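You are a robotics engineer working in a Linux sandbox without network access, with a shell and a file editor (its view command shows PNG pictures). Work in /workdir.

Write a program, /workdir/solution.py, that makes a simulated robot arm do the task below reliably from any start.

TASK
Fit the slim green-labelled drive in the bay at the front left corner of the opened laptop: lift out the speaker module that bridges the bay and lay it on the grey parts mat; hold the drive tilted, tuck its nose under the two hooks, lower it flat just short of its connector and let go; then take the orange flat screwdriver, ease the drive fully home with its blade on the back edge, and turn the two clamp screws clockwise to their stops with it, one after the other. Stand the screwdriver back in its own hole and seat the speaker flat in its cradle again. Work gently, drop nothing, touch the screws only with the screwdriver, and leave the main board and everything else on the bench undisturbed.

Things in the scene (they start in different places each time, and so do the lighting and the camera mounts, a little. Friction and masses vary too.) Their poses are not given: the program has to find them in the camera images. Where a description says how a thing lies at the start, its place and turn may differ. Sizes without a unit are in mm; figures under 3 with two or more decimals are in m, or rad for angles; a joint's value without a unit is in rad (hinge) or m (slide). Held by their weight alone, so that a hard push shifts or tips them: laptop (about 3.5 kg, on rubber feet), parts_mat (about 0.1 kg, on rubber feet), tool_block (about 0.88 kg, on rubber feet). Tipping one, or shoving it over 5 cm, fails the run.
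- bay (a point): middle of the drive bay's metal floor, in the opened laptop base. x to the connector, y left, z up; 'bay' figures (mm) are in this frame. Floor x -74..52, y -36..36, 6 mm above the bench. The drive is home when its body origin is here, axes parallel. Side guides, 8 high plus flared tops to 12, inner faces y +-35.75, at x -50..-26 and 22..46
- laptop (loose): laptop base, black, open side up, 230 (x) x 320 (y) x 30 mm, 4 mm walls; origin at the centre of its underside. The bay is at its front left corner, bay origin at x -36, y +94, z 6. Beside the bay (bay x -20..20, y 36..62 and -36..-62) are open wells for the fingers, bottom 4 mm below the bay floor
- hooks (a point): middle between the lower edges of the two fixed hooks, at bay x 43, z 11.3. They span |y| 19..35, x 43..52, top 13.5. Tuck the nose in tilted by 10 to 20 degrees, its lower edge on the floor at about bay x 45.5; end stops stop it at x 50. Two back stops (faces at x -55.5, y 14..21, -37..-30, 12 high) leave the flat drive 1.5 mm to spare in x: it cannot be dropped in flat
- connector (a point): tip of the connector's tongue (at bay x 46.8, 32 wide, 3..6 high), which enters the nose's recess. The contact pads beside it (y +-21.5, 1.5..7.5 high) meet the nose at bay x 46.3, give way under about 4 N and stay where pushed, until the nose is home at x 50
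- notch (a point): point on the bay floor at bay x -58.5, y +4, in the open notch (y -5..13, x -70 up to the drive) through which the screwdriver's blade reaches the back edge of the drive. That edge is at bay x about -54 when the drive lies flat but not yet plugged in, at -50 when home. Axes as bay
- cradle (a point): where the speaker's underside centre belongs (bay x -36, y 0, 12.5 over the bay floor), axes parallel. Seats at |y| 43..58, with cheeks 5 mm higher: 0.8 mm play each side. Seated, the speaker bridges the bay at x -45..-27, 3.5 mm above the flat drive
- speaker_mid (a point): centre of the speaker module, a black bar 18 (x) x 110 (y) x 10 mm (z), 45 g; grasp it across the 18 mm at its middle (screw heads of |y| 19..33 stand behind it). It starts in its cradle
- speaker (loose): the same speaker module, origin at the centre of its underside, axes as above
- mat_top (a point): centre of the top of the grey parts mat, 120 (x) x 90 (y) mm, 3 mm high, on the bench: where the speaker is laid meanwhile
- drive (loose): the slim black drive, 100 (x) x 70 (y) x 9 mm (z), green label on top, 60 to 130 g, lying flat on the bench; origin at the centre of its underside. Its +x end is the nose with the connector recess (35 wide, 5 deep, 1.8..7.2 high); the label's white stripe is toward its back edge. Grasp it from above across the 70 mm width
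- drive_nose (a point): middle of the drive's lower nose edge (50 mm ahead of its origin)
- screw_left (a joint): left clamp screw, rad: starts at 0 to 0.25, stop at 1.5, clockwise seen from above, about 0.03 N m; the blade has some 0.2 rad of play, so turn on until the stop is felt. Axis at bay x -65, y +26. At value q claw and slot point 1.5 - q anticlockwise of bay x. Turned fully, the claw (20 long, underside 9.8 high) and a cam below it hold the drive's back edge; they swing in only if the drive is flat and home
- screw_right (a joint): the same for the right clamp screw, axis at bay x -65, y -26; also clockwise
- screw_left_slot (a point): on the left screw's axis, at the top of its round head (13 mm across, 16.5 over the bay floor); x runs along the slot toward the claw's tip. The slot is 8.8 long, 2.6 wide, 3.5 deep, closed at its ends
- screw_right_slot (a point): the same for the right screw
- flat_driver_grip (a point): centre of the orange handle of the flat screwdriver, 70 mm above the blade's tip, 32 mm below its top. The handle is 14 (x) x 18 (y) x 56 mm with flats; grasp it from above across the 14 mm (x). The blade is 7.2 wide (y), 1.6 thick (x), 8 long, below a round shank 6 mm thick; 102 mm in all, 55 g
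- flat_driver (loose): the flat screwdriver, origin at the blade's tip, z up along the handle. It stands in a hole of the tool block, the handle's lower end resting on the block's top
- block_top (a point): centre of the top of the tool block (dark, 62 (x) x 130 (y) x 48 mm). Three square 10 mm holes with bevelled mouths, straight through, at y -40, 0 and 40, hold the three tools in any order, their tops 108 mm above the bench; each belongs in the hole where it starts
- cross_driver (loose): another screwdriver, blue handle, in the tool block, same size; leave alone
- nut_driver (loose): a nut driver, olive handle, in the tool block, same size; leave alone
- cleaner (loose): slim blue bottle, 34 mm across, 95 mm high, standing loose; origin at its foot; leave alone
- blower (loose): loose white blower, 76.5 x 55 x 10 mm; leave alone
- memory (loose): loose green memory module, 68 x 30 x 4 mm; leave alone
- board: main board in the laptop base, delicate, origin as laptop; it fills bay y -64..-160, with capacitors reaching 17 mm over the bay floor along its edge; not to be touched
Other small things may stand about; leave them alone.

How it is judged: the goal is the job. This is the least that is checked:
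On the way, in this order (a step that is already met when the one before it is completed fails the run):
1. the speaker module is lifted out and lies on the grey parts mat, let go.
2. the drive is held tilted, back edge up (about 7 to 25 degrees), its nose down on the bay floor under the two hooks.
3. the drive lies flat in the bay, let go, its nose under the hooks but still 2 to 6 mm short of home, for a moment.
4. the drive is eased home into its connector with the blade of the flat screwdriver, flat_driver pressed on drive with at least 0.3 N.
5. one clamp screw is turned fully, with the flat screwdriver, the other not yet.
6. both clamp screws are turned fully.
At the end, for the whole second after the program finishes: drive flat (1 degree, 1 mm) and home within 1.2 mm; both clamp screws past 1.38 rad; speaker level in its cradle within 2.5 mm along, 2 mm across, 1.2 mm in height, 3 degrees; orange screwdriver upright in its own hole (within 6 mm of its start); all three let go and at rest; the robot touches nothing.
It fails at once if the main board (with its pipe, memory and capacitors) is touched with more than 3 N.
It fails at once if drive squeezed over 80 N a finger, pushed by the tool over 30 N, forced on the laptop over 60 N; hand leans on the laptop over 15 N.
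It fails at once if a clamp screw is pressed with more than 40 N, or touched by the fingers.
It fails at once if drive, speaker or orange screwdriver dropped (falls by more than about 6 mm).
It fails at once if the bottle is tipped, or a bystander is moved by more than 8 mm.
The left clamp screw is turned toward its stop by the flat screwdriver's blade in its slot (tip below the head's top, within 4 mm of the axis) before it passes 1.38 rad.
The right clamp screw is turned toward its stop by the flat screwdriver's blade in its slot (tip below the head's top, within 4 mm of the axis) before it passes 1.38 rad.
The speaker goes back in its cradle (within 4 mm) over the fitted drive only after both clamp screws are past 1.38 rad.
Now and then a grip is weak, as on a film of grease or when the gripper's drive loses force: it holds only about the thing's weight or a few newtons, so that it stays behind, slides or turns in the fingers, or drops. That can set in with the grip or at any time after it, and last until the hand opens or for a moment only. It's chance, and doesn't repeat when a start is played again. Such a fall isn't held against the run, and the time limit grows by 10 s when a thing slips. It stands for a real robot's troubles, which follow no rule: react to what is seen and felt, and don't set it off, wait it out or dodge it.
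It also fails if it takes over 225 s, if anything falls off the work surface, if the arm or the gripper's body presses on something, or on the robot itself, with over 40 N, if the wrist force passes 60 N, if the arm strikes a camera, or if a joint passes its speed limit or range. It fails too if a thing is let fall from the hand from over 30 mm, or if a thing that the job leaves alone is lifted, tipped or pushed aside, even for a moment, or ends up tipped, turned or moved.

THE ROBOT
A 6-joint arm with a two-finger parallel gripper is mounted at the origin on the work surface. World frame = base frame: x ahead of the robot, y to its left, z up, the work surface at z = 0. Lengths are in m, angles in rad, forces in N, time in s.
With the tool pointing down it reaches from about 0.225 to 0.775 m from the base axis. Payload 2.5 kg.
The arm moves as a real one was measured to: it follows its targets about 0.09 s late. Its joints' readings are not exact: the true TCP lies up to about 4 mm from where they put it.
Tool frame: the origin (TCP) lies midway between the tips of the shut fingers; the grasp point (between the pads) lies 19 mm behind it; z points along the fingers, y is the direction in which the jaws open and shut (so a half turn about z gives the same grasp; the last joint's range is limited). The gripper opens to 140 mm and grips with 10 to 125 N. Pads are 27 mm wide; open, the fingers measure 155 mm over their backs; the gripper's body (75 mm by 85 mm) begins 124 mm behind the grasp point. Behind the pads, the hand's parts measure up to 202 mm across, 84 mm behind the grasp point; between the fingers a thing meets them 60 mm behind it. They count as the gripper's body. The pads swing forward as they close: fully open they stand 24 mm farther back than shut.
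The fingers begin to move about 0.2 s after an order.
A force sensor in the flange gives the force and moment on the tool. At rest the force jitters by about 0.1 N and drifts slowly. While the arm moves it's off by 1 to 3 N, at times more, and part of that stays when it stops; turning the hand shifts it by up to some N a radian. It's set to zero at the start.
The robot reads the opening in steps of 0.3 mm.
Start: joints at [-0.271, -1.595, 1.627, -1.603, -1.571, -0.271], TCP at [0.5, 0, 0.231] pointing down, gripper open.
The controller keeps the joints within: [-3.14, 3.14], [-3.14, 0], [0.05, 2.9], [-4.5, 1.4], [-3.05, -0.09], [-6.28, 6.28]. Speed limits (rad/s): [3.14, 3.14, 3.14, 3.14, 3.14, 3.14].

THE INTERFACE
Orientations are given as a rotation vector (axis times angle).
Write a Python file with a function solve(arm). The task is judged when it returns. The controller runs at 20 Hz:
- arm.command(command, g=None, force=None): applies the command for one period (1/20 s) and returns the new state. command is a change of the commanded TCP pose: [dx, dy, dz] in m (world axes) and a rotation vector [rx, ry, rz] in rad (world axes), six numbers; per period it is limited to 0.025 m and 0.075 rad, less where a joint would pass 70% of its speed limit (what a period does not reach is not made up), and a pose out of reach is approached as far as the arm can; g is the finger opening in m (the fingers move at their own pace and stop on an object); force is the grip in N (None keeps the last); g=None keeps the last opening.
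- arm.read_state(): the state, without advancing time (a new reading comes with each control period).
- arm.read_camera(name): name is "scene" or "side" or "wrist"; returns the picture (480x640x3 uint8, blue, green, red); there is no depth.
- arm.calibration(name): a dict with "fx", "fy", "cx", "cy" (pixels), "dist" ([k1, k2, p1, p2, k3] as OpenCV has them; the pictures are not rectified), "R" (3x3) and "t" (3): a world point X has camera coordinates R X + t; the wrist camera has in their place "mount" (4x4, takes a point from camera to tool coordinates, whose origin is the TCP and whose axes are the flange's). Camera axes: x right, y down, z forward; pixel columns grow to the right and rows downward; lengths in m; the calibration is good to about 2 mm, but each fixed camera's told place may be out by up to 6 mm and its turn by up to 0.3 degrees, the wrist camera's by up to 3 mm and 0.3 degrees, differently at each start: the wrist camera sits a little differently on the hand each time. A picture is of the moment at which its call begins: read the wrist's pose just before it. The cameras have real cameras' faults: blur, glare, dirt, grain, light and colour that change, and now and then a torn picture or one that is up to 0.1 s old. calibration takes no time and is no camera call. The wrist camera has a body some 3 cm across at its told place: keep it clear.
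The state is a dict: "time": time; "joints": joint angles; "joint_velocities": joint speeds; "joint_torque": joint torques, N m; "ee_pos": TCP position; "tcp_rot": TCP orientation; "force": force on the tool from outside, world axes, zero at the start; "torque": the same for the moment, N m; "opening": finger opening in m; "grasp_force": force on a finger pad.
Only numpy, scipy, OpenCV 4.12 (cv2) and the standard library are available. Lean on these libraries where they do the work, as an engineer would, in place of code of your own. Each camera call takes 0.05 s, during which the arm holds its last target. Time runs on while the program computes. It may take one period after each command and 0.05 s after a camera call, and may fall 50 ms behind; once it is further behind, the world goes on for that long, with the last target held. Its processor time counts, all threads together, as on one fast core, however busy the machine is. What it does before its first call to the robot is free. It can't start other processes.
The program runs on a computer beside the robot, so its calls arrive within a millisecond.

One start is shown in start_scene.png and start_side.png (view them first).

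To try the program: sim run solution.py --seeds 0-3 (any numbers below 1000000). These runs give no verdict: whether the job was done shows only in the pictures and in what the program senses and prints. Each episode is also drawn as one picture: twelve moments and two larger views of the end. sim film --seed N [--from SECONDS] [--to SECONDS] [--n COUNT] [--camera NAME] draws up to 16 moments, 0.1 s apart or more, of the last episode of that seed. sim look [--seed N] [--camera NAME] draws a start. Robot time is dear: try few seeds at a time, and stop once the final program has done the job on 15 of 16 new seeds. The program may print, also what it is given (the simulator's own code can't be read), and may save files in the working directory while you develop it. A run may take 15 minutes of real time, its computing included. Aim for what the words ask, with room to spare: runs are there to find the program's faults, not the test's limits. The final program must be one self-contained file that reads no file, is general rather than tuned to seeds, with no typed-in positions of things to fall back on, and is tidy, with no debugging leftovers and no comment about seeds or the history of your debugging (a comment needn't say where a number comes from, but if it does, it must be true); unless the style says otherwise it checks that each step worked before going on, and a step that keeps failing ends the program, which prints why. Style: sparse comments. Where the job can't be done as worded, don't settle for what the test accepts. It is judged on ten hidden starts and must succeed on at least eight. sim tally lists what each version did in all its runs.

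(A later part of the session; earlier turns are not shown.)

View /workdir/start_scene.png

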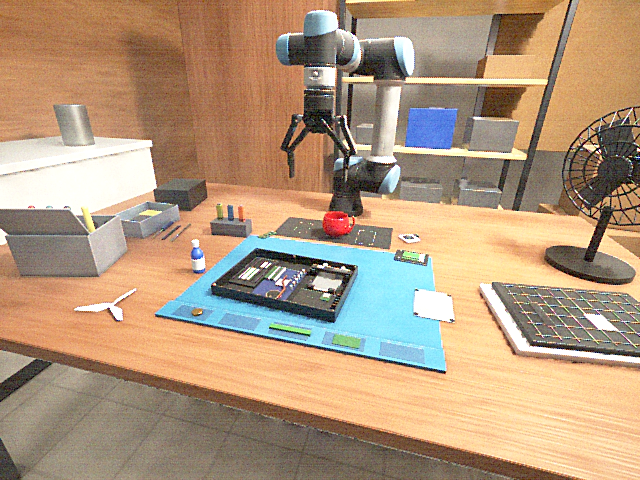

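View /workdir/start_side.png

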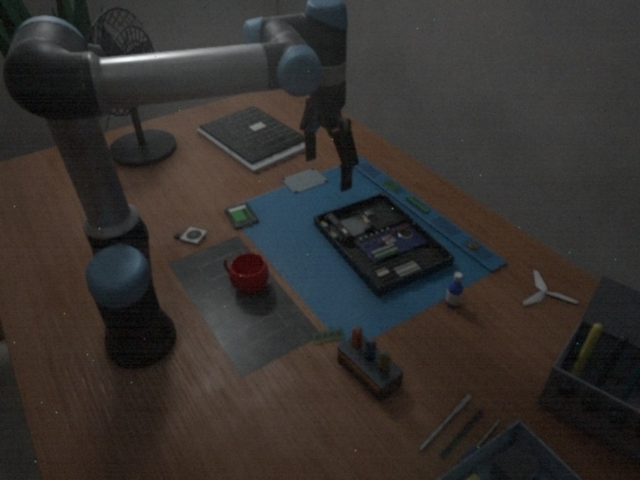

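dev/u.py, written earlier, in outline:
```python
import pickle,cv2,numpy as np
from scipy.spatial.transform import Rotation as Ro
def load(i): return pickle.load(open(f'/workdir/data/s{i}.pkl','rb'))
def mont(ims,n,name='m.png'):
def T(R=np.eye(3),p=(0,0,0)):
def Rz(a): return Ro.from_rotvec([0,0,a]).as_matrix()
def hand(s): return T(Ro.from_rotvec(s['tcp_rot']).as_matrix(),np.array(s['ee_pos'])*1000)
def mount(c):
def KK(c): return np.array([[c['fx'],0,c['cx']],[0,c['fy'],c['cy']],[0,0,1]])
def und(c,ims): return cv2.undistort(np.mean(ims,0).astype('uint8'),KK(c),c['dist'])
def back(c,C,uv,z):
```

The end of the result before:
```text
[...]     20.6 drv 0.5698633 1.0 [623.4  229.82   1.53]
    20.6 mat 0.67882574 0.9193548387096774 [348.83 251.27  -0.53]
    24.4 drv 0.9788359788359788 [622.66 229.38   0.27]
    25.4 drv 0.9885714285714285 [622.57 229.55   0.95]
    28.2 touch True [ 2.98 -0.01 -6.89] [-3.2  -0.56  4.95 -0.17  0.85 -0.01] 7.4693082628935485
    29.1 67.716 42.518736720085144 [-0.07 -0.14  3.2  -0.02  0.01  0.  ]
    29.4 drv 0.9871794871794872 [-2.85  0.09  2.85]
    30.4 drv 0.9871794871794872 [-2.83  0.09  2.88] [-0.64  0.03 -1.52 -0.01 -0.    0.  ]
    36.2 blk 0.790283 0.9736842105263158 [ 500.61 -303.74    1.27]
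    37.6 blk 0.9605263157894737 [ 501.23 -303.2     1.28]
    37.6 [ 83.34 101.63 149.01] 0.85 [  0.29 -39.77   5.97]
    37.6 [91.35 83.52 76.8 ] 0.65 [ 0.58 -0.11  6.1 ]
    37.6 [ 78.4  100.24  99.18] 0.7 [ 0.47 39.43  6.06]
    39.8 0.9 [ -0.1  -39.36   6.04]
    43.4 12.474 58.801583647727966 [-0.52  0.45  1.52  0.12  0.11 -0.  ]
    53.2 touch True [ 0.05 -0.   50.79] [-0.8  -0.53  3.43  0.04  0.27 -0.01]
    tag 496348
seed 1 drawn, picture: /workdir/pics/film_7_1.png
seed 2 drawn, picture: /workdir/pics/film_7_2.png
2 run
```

```bash
cd /workdir/dev; cat >> u.py <<'E'
def rl(tag): return pickle.load(open(f'/workdir/data/r_{tag}.pkl','rb'))
def trace(log,t0,t1,ev=1):
    for st,cmd in log[::ev]:
        if t0<=st['time']<=t1: print('%.2f'%st['time'],np.round(st['ee_pos']*1000,2),np.round((log[0][0]['ee_pos']+cmd[:3]-st['ee_pos'])*1000,2),'j6 %.3f'%st['joints'][5],np.round(st['force'],1),np.round(st['torque'],3),'%.1f %.1f'%(st['opening']*1000,st['grasp_force']))
def plot(log,name='m2.png',t0=0,t1=1e9,W=1800):
    log=[l for l in log if t0<=l[0]['time']<=t1]
    t=np.array([s['time'] for s,_ in log]); ims=[]
    for key,f in (('force',lambda s:s['force']),('torque',lambda s:s['torque']),('z/open/gf',lambda s:[min(s['ee_pos'][2]*1000,150),s['opening']*1000,s['grasp_force']])):
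        y=np.array([f(s) for s,_ in log]); lo,hi=y.min(),y.max(); im=np.full((300,W,3),255,'uint8')
        X=lambda t_:(t_-t[0])/(t[-1]-t[0])*(W-1); Y=lambda v:290-(v-lo)/(hi-lo+1e-9)*280
        stp=10 if t[-1]-t[0]>60 else 2 if t[-1]-t[0]>15 else 1
        for g in range(int(t[0]//stp+1)*stp,int(t[-1])+1,stp): im[:,int(X(g))]=220; cv2.putText(im,str(g),(int(X(g)),298),0,.4,(0,0,0))
        for g in np.linspace(lo,hi,7): im[int(Y(g))]=220; cv2.putText(im,'%.2f'%g,(0,int(Y(g))+5),0,.4,(0,0,0))
        for k,c in enumerate(((0,0,255),(0,160,0),(255,0,0))): cv2.polylines(im,[np.c_[X(t),Y(y[:,k])].astype('int32')],False,c,1,16)
        cv2.putText(im,key,(60,15),0,.5,(0,0,0)); ims.append(im)
    cv2.imwrite('/workdir/'+name,np.vstack(ims))
E
python3 -c "
from u import *
c,log,ims,N=rl('016007'); plot(log)
trace(log,17.3,18.2);print();trace(log,26.4,28.2);print();trace(log,53.3,54)
I=[np.mean([x[2] for x in ims[k:k+3]],0).astype('uint8') for k in range(0,len(ims),3)]
print(len(I),[round(x[1]['time'],1) for x in ims[::3]])
mont([I[k] for k in(5,8,10,13,14,15,16,19,22)],3)
"
```

View /workdir/m.png

View /workdir/m2.png

```text
17.31 [562.03 202.89   8.28] [ 0.   -0.   -0.25] j6 1.576 [-4.1  0.8  0.2] [-0.015  0.004 -0.064] 0.0 0.0
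17.36 [562.03 202.88   8.13] [ 0.    0.01 -0.25] j6 1.576 [-3.9  0.6  0.4] [-0.006  0.012 -0.071] 0.0 0.0
17.41 [562.03 202.89   7.98] [ 0.   -0.   -0.25] j6 1.576 [-4.3  0.7  0. ] [-0.013  0.009 -0.071] 0.0 0.0
17.46 [562.04 202.89   7.83] [-0.   -0.   -0.26] j6 1.576 [-3.9  0.6  0.6] [-0.014 -0.005 -0.06 ] 0.0 0.0
17.51 [562.03 202.89   7.68] [ 0.   -0.   -0.25] j6 1.576 [-4.   0.6 -0.1] [ 0.009  0.014 -0.089] 0.0 0.0
17.56 [562.04 202.89   7.53] [-0.   -0.   -0.25] j6 1.576 [-4.3  0.7  0.3] [ 0.016  0.02  -0.084] 0.0 0.0
17.61 [562.03 202.88   7.38] [ 0.    0.01 -0.25] j6 1.576 [-4.3  0.9  0.4] [-0.015  0.025 -0.06 ] 0.0 0.0
17.66 [562.03 202.89   7.23] [ 0.   -0.   -0.25] j6 1.576 [-4.3  0.7  0.1] [ 0.001  0.011 -0.084] 0.0 0.0
17.71 [562.04 202.88   7.08] [-0.    0.01 -0.26] j6 1.576 [-4.2  0.9  0. ] [ 0.004  0.007 -0.075] 0.0 0.0
17.76 [562.04 202.89   6.94] [-0.01 -0.   -0.26] j6 1.576 [-4.2  1.1  1.8] [-0.014  0.099 -0.075] 0.0 0.9
17.81 [562.08 202.88   6.9 ] [-0.04  0.   -0.22] j6 1.576 [-5.5  0.8  4.2] [-0.101  0.51  -0.087] 0.0 1.8
17.86 [562.09 202.89   6.89] [-0.05 -0.   -0.21] j6 1.576 [-5.7  0.9  4.2] [-0.118  0.578 -0.087] 0.0 1.9
17.91 [562.08 202.89   6.89] [-0.05 -0.01 -0.21] j6 1.576 [-5.6  0.8  4.3] [-0.113  0.574 -0.074] 0.0 1.9
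17.96 [562.09 202.89   6.9 ] [-0.05 -0.01 -0.22] j6 1.576 [-5.8  0.9  3.7] [-0.109  0.557 -0.073] 0.0 1.9
18.01 [562.09 202.89   6.9 ] [-0.05 -0.   -0.22] j6 1.576 [-5.7  0.9  4.1] [-0.119  0.56  -0.069] 0.0 1.9
18.06 [562.09 202.89   6.9 ] [-0.05 -0.01 -0.22] j6 1.576 [-5.5  0.9  4.2] [-0.102  0.559 -0.069] 0.0 1.8
18.11 [562.03 202.89   6.96] [ 0.   -0.    1.12] j6 1.576 [-4.3  1.   1.2] [-0.028  0.189 -0.074] -0.0 0.4
18.16 [561.9  202.87   7.59] [0.13 0.02 4.29] j6 1.576 [-4.   0.5 -0.6] [-0.01   0.012 -0.08 ] -0.0 0.0

26.40 [369.47 369.97  -5.39] [ 0.    0.   -0.25] j6 2.138 [-3.9  1.1 -0. ] [ 0.002  0.027 -0.077] 86.1 0.0
26.45 [369.46 369.96  -5.54] [ 0.    0.01 -0.25] j6 2.138 [-4.3  0.8  0.1] [ 0.02   0.017 -0.076] 86.1 0.0
26.50 [369.47 369.97  -5.69] [-0.    0.   -0.25] j6 2.138 [-4.2  1.  -0.2] [ 0.006  0.006 -0.086] 86.1 0.0
26.55 [369.46 369.96  -5.84] [ 0.    0.   -0.25] j6 2.138 [-4.2  0.6  0.1] [ 0.013  0.031 -0.063] 86.1 0.0
26.60 [369.47 369.96  -5.99] [ 0.    0.   -0.25] j6 2.138 [-4.1  1.   0.1] [ 0.006  0.013 -0.081] 86.1 0.0
26.65 [369.46 369.96  -6.14] [ 0.    0.01 -0.25] j6 2.138 [-4.2  0.7  0.5] [ 0.013  0.    -0.05 ] 86.1 0.0
26.70 [369.47 369.97  -6.29] [-0.    0.   -0.25] j6 2.138 [-4.2  0.9  0.3] [ 0.007  0.011 -0.085] 86.1 0.0
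26.75 [369.5  369.97  -6.4 ] [-0.04 -0.   -0.29] j6 2.138 [-5.4 -0.1  3.2] [-0.236  0.237 -0.117] 86.1 1.5
26.80 [369.54 369.98  -6.44] [-0.08 -0.01 -0.25] j6 2.138 [-6.5 -0.9  5.7] [-0.443  0.515 -0.138] 86.1 2.6
26.85 [369.56 369.98  -6.44] [-0.09 -0.01 -0.25] j6 2.138 [-6.5 -0.7  6.1] [-0.52   0.567 -0.143] 86.1 2.8
26.90 [369.56 369.99  -6.44] [-0.09 -0.02 -0.25] j6 2.138 [-6.4 -0.6  6. ] [-0.52   0.564 -0.163] 86.1 2.8
26.95 [369.55 369.98  -6.44] [-0.09 -0.02 -0.24] j6 2.138 [-6.4 -0.7  5.8] [-0.514  0.583 -0.134] 86.1 2.7
27.00 [369.56 369.98  -6.44] [-0.09 -0.02 -0.25] j6 2.138 [-6.2 -1.   5.9] [-0.506  0.566 -0.137] 86.1 2.7
27.05 [369.56 369.98  -6.44] [-0.09 -0.02 -0.25] j6 2.138 [-6.6 -0.8  6. ] [-0.497  0.574 -0.136] 86.1 2.7
27.10 [369.51 369.97  -6.39] [-0.04  0.    0.85] j6 2.138 [-5.7 -0.3  2.7] [-0.252  0.432 -0.096] 86.1 1.3
27.15 [369.4  369.93  -5.94] [0.07 0.04 2.52] j6 2.138 [-4.3  0.2 -0.6] [ 0.018  0.017 -0.083] 86.1 0.0
27.20 [369.38 369.91  -4.66] [0.09 0.06 2.38] j6 2.138 [-4.1  0.8 -0.1] [ 0.012  0.023 -0.077] 86.1 0.0
27.25 [369.48 369.97  -3.27] [-0.01 -0.    0.99] j6 2.138 [-4.4  1.1  0.4] [ 0.033  0.011 -0.093] 86.1 0.0
27.30 [369.55 370.02  -2.53] [-0.08 -0.05  0.25] j6 2.138 [-4.3  1.1 -0.3] [ 0.027  0.014 -0.076] 86.1 0.0
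27.35 [369.53 370.01  -2.31] [-0.06 -0.04  0.03] j6 2.138 [-4.4  1.   0.2] [ 0.016 -0.004 -0.081] 86.1 0.0
27.40 [369.52 370.    -2.27] [-0.05 -0.03 -0.02] j6 2.138 [-4.1  1.3 -0.4] [ 0.028  0.026 -0.087] 86.1 0.0
27.45 [369.48 369.98  -2.27] [-0.02 -0.01 -0.02] j6 2.138 [-4.1  1.3 -0.9] [ 0.013  0.011 -0.059] 76.0 0.0
27.50 [369.79 370.14  -1.88] [-0.32 -0.17 -0.4 ] j6 2.138 [-4.1  1.3  3.2] [-0.014 -0.066 -0.069] 67.7 40.8
27.55 [369.8  370.19  -1.85] [-0.34 -0.22 -0.43] j6 2.138 [-4.6  1.   5.8] [-0.022  0.273 -0.067] 67.7 41.3
27.60 [369.81 370.19  -1.85] [-0.34 -0.22 -0.43] j6 2.138 [-4.5  1.   5.8] [-0.044  0.257 -0.038] 67.7 41.3
27.65 [369.8  370.19  -1.86] [-0.34 -0.22 -0.43] j6 2.138 [-4.6  1.1  5.4] [-0.031  0.256 -0.059] 67.7 41.3
27.70 [369.8  370.19  -1.86] [-0.34 -0.22 -0.43] j6 2.138 [-4.5  1.   5.7] [-0.034  0.24  -0.039] 67.7 41.3
27.75 [369.81 370.19  -1.85] [-0.34 -0.22 -0.43] j6 2.138 [-4.5  1.2  5.8] [-0.057  0.237 -0.072] 67.7 41.3
27.80 [369.81 370.19  -1.85] [-0.34 -0.22 -0.43] j6 2.138 [-4.5  1.2  5.4] [-0.036  0.256 -0.048] 67.7 41.3
27.85 [369.8  370.19  -1.86] [-0.34 -0.22 -0.43] j6 2.138 [-4.7  1.4  5.7] [-0.025  0.234 -0.051] 67.7 41.3
27.90 [369.8  370.19  -1.86] [-0.34 -0.22 -0.43] j6 2.138 [-4.6  1.   5.7] [-0.032  0.235 -0.045] 67.7 41.3
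27.95 [369.8  370.19  -1.86] [-0.34 -0.22 -0.43] j6 2.138 [-4.7  1.1  5.6] [-0.023  0.248 -0.034] 67.7 41.3
28.00 [369.8  370.19  -1.86] [-0.34 -0.22 -0.43] j6 2.138 [-4.7  1.   6. ] [-0.037  0.272 -0.057] 67.7 41.3
28.05 [369.8  370.19  -1.86] [-0.34 -0.22 -0.43] j6 2.138 [-4.3  1.2  5.8] [-0.024  0.256 -0.061] 67.7 41.3
28.10 [369.8  370.19  -1.86] [-0.34 -0.22 -0.43] j6 2.138 [-4.4  1.1  5.9] [-0.038  0.271 -0.057] 67.7 41.3

53.32 [561.99 202.88  60.53] [ 0.04  0.01 -0.2 ] j6 -1.566 [0.2 4.9 0.4] [ 0.05  -0.025  0.007] 12.8 58.5
53.37 [561.99 202.88  60.38] [ 0.04  0.01 -0.2 ] j6 -1.566 [0.1 5.2 0.1] [ 0.04  -0.019  0.008] 12.8 58.5
53.42 [561.99 202.88  60.22] [ 0.04  0.01 -0.2 ] j6 -1.566 [-0.   5.   0.1] [ 0.033  0.007 -0.009] 12.8 58.5
53.47 [561.99 202.88  60.07] [ 0.04  0.01 -0.19] j6 -1.566 [0.2 5.  0. ] [ 0.042 -0.007  0.02 ] 12.8 58.5
53.52 [561.99 202.88  59.92] [ 0.05  0.01 -0.19] j6 -1.566 [ 0.   5.  -0.1] [0.043 0.009 0.013] 12.8 58.5
53.57 [562.   202.88  59.77] [ 0.04  0.01 -0.2 ] j6 -1.566 [ 0.5  5.1 -0.2] [ 0.049 -0.01   0.016] 12.8 58.5
53.62 [561.99 202.87  59.62] [ 0.05  0.01 -0.19] j6 -1.566 [ 0.4  5.  -0.1] [ 0.04  -0.005  0.014] 12.8 58.5
53.67 [562.01 202.88  59.5 ] [ 0.02  0.   -0.22] j6 -1.566 [-0.3  5.1  1.2] [0.039 0.119 0.013] 12.8 58.5
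53.72 [562.04 202.89  59.43] [-0.01 -0.01 -0.3 ] j6 -1.566 [-0.5  5.   2.5] [0.015 0.242 0.013] 12.8 58.6
53.77 [562.07 202.91  59.36] [-0.04 -0.02 -0.23] j6 -1.566 [-0.9  4.9  3.5] [0.038 0.325 0.007] 12.8 58.7
53.82 [562.1  202.91  59.34] [-0.06 -0.03 -0.21] j6 -1.566 [-0.7  4.9  3.7] [0.036 0.355 0.013] 12.8 58.7
53.87 [562.12 202.92  59.34] [-0.08 -0.03 -0.21] j6 -1.566 [-0.8  4.7  3.8] [0.04  0.314 0.018] 12.8 58.7
53.92 [562.12 202.92  59.35] [-0.09 -0.03 -0.22] j6 -1.566 [-0.7  4.6  3.5] [0.034 0.331 0.006] 12.8 58.7
53.97 [562.12 202.92  59.34] [-0.08 -0.03 -0.21] j6 -1.566 [-0.8  4.7  3.5] [0.037 0.322 0.025] 12.8 58.7
24 [0.1, 2.1, 4.3, 6.5, 12.1, 14.0, 20.5, 22.9, 23.9, 28.1, 28.9, 35.5, 37.3, 39.4, 41.0, 43.5, 45.6, 49.7, 50.8, 51.5, 54.3, 55.3, 56.0, 58.3]
```

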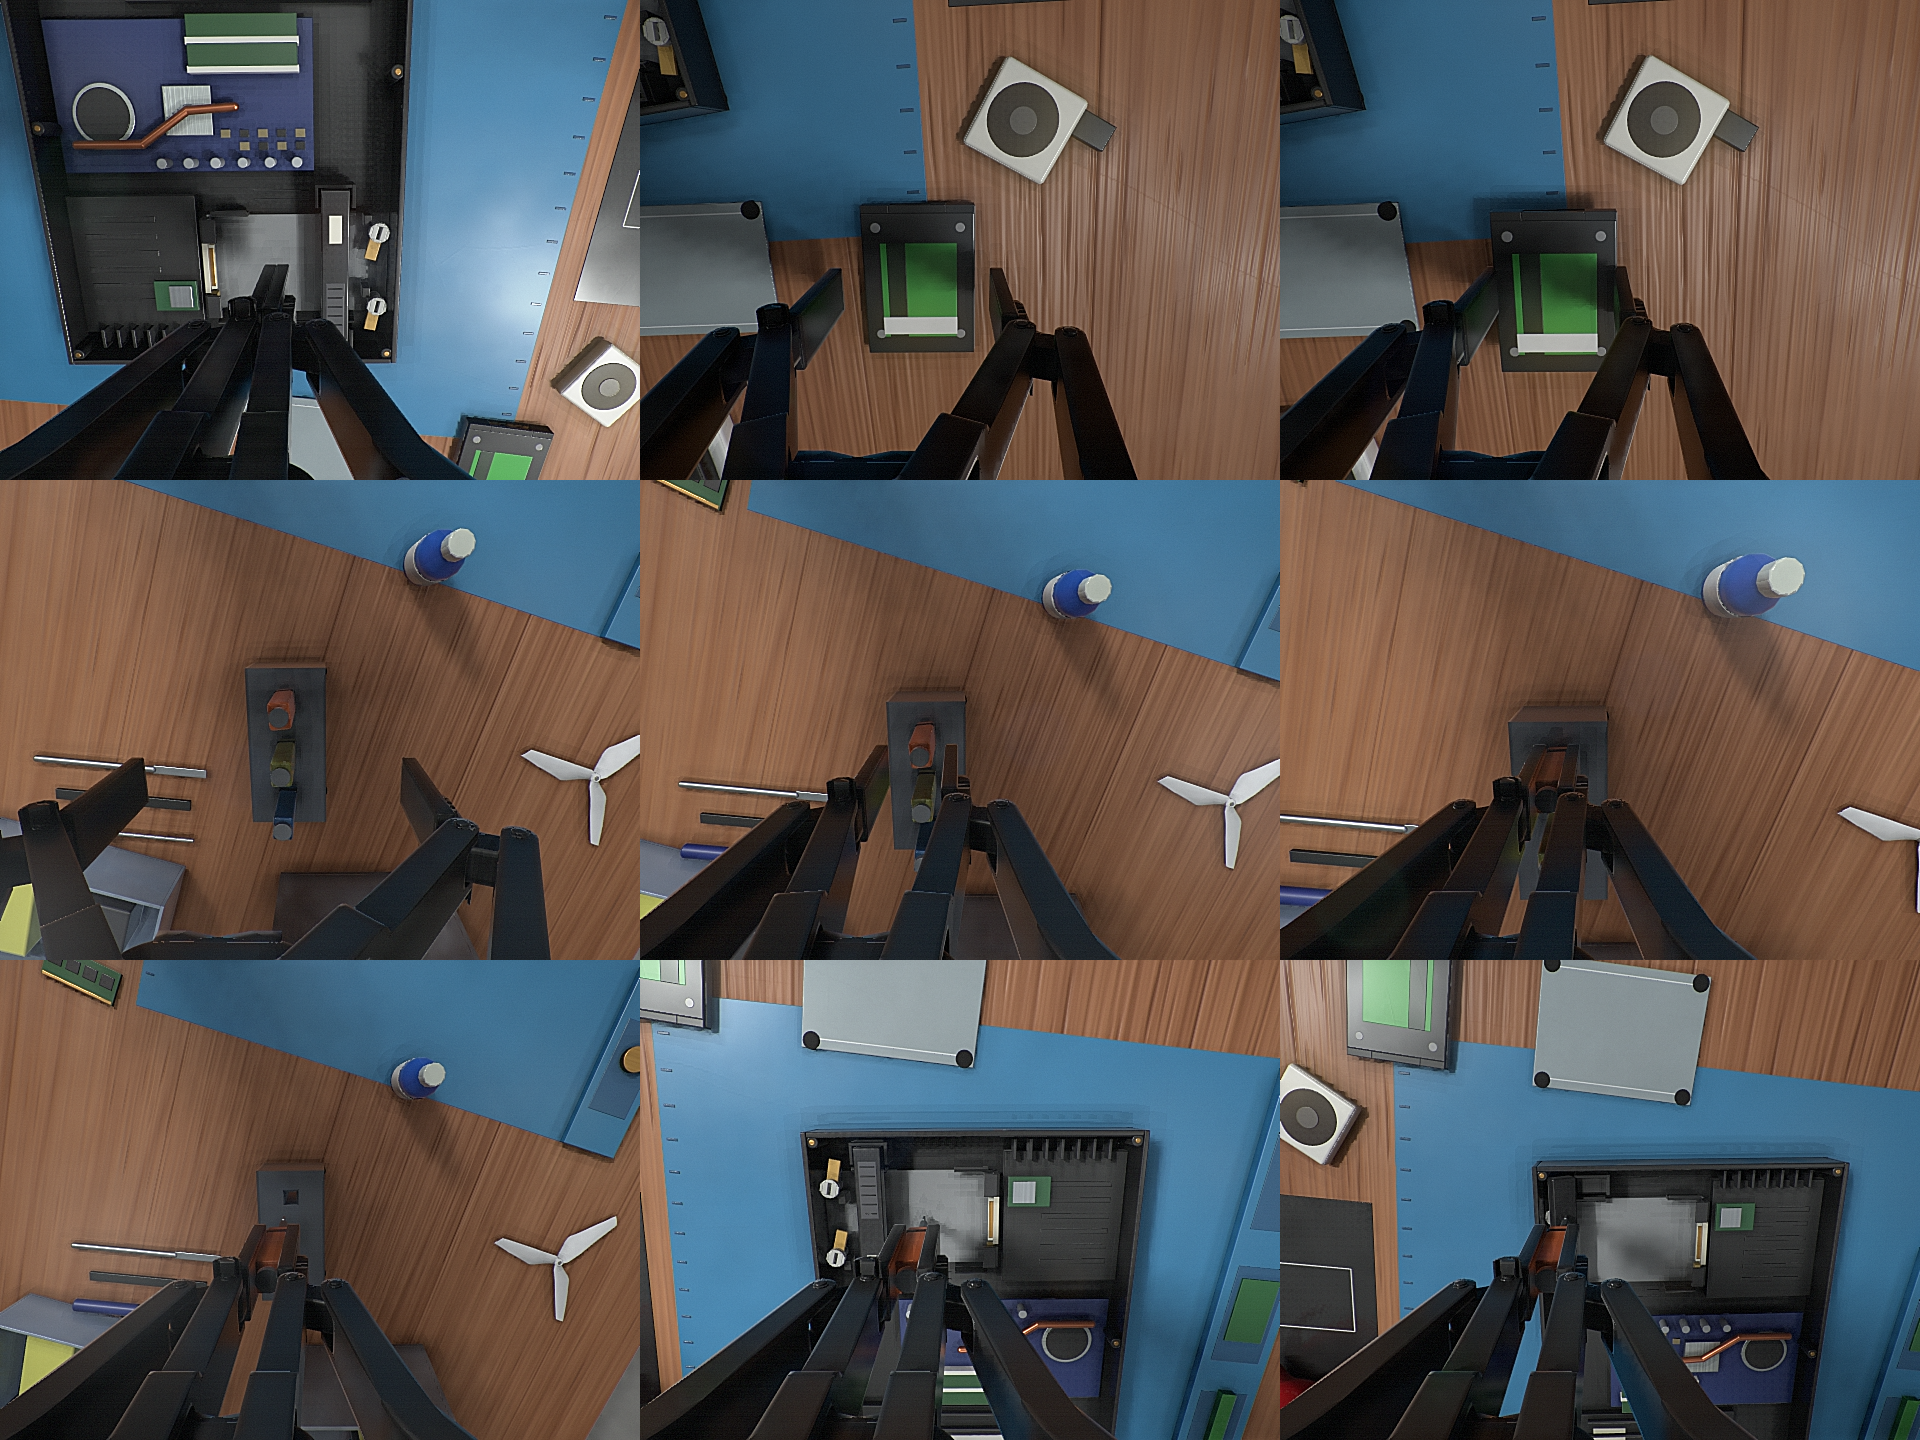

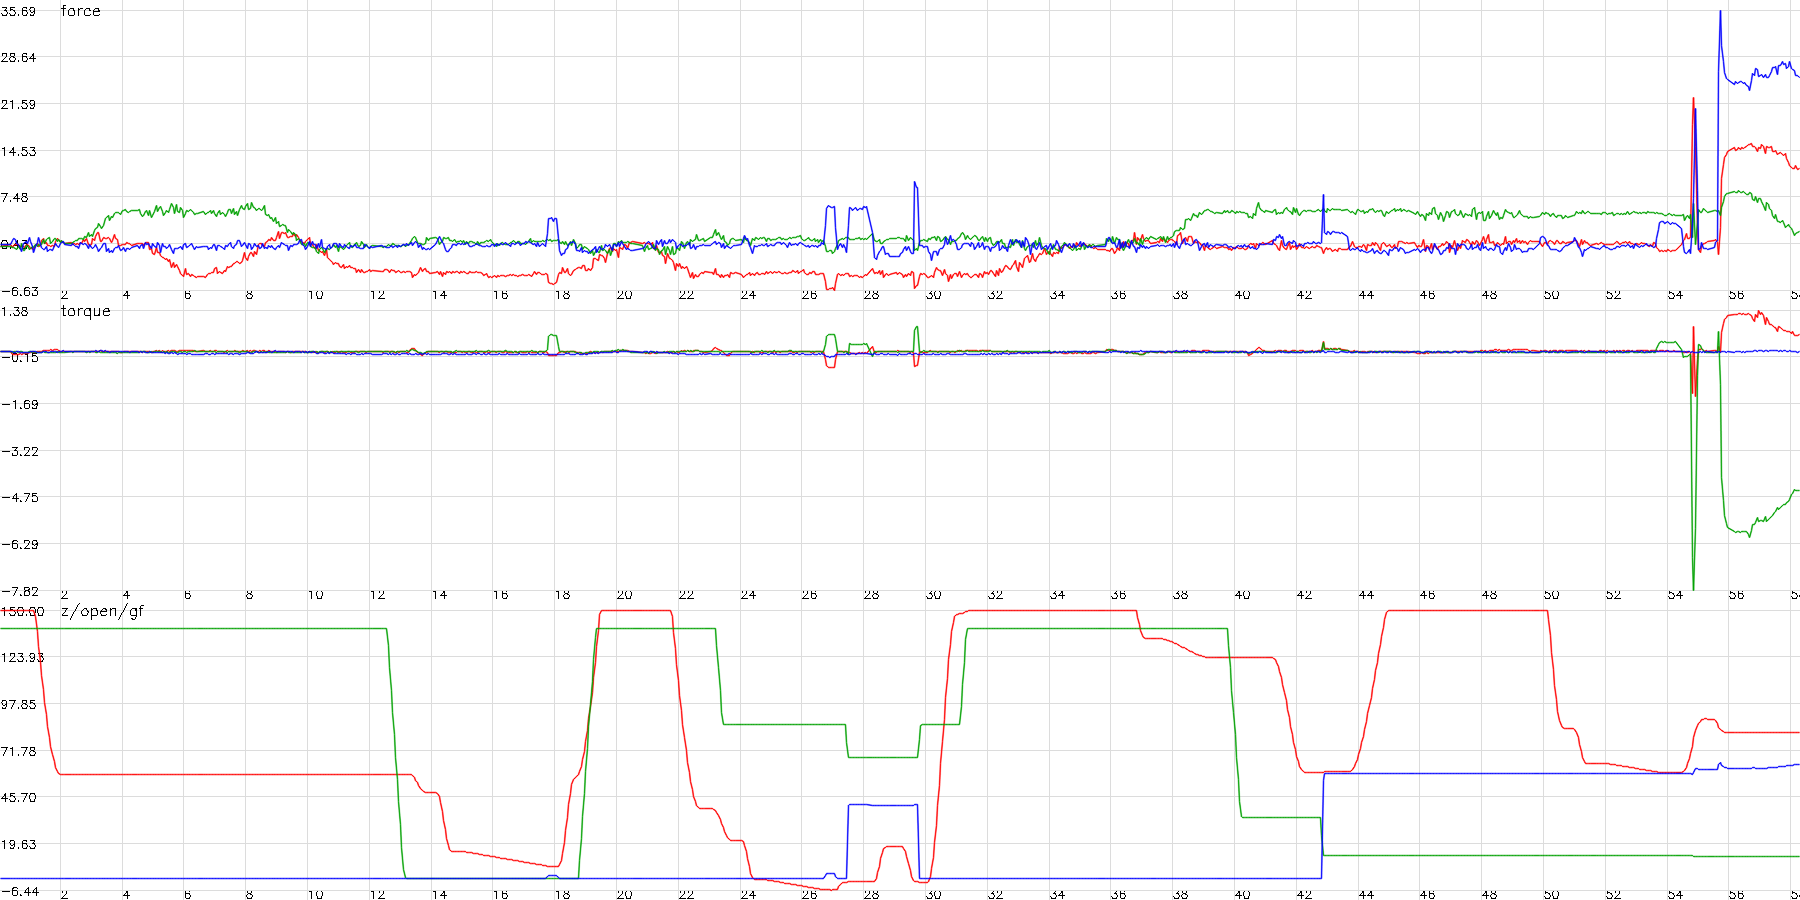

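```bash
cd /workdir/dev; python3 -c "
from u import *
o=[]
for tag in('016007','496348'):
  c,log,ims,N=rl(tag)
  I=[und(c,[x[2] for x in ims[k:k+3]]) for k in range(0,len(ims),3)]
  for k in(16,17,18,20):
    a=cv2.resize(cv2.convertScaleAbs(I[k][240:320,240:320],alpha=1.7),None,fx=6,fy=6,interpolation=cv2.INTER_CUBIC)
    if k==17:
      P=np.array([[x,y,z,1] for x,y,z in[(3.6,.8,51),(3.6,-.8,51),(-3.6,.8,51),(-3.6,-.8,51),(3.6,0,43),(9,7,9),(9,-7,9),(9,7,-40),(9,-7,-40),(13.5,7,0),(13.5,-7,0)]])
      p=(KK(c)@(np.linalg.inv(N['mount'])@P.T)[:3]).T; p=(p[:,:2]/p[:,2:]-240+.5)*6-.5
      for q in p: cv2.circle(a,tuple(np.round(q).astype(int).tolist()),1,(0,255,0),-1)
    o.append(a)
mont(o,4)
"
```

View /workdir/m.png

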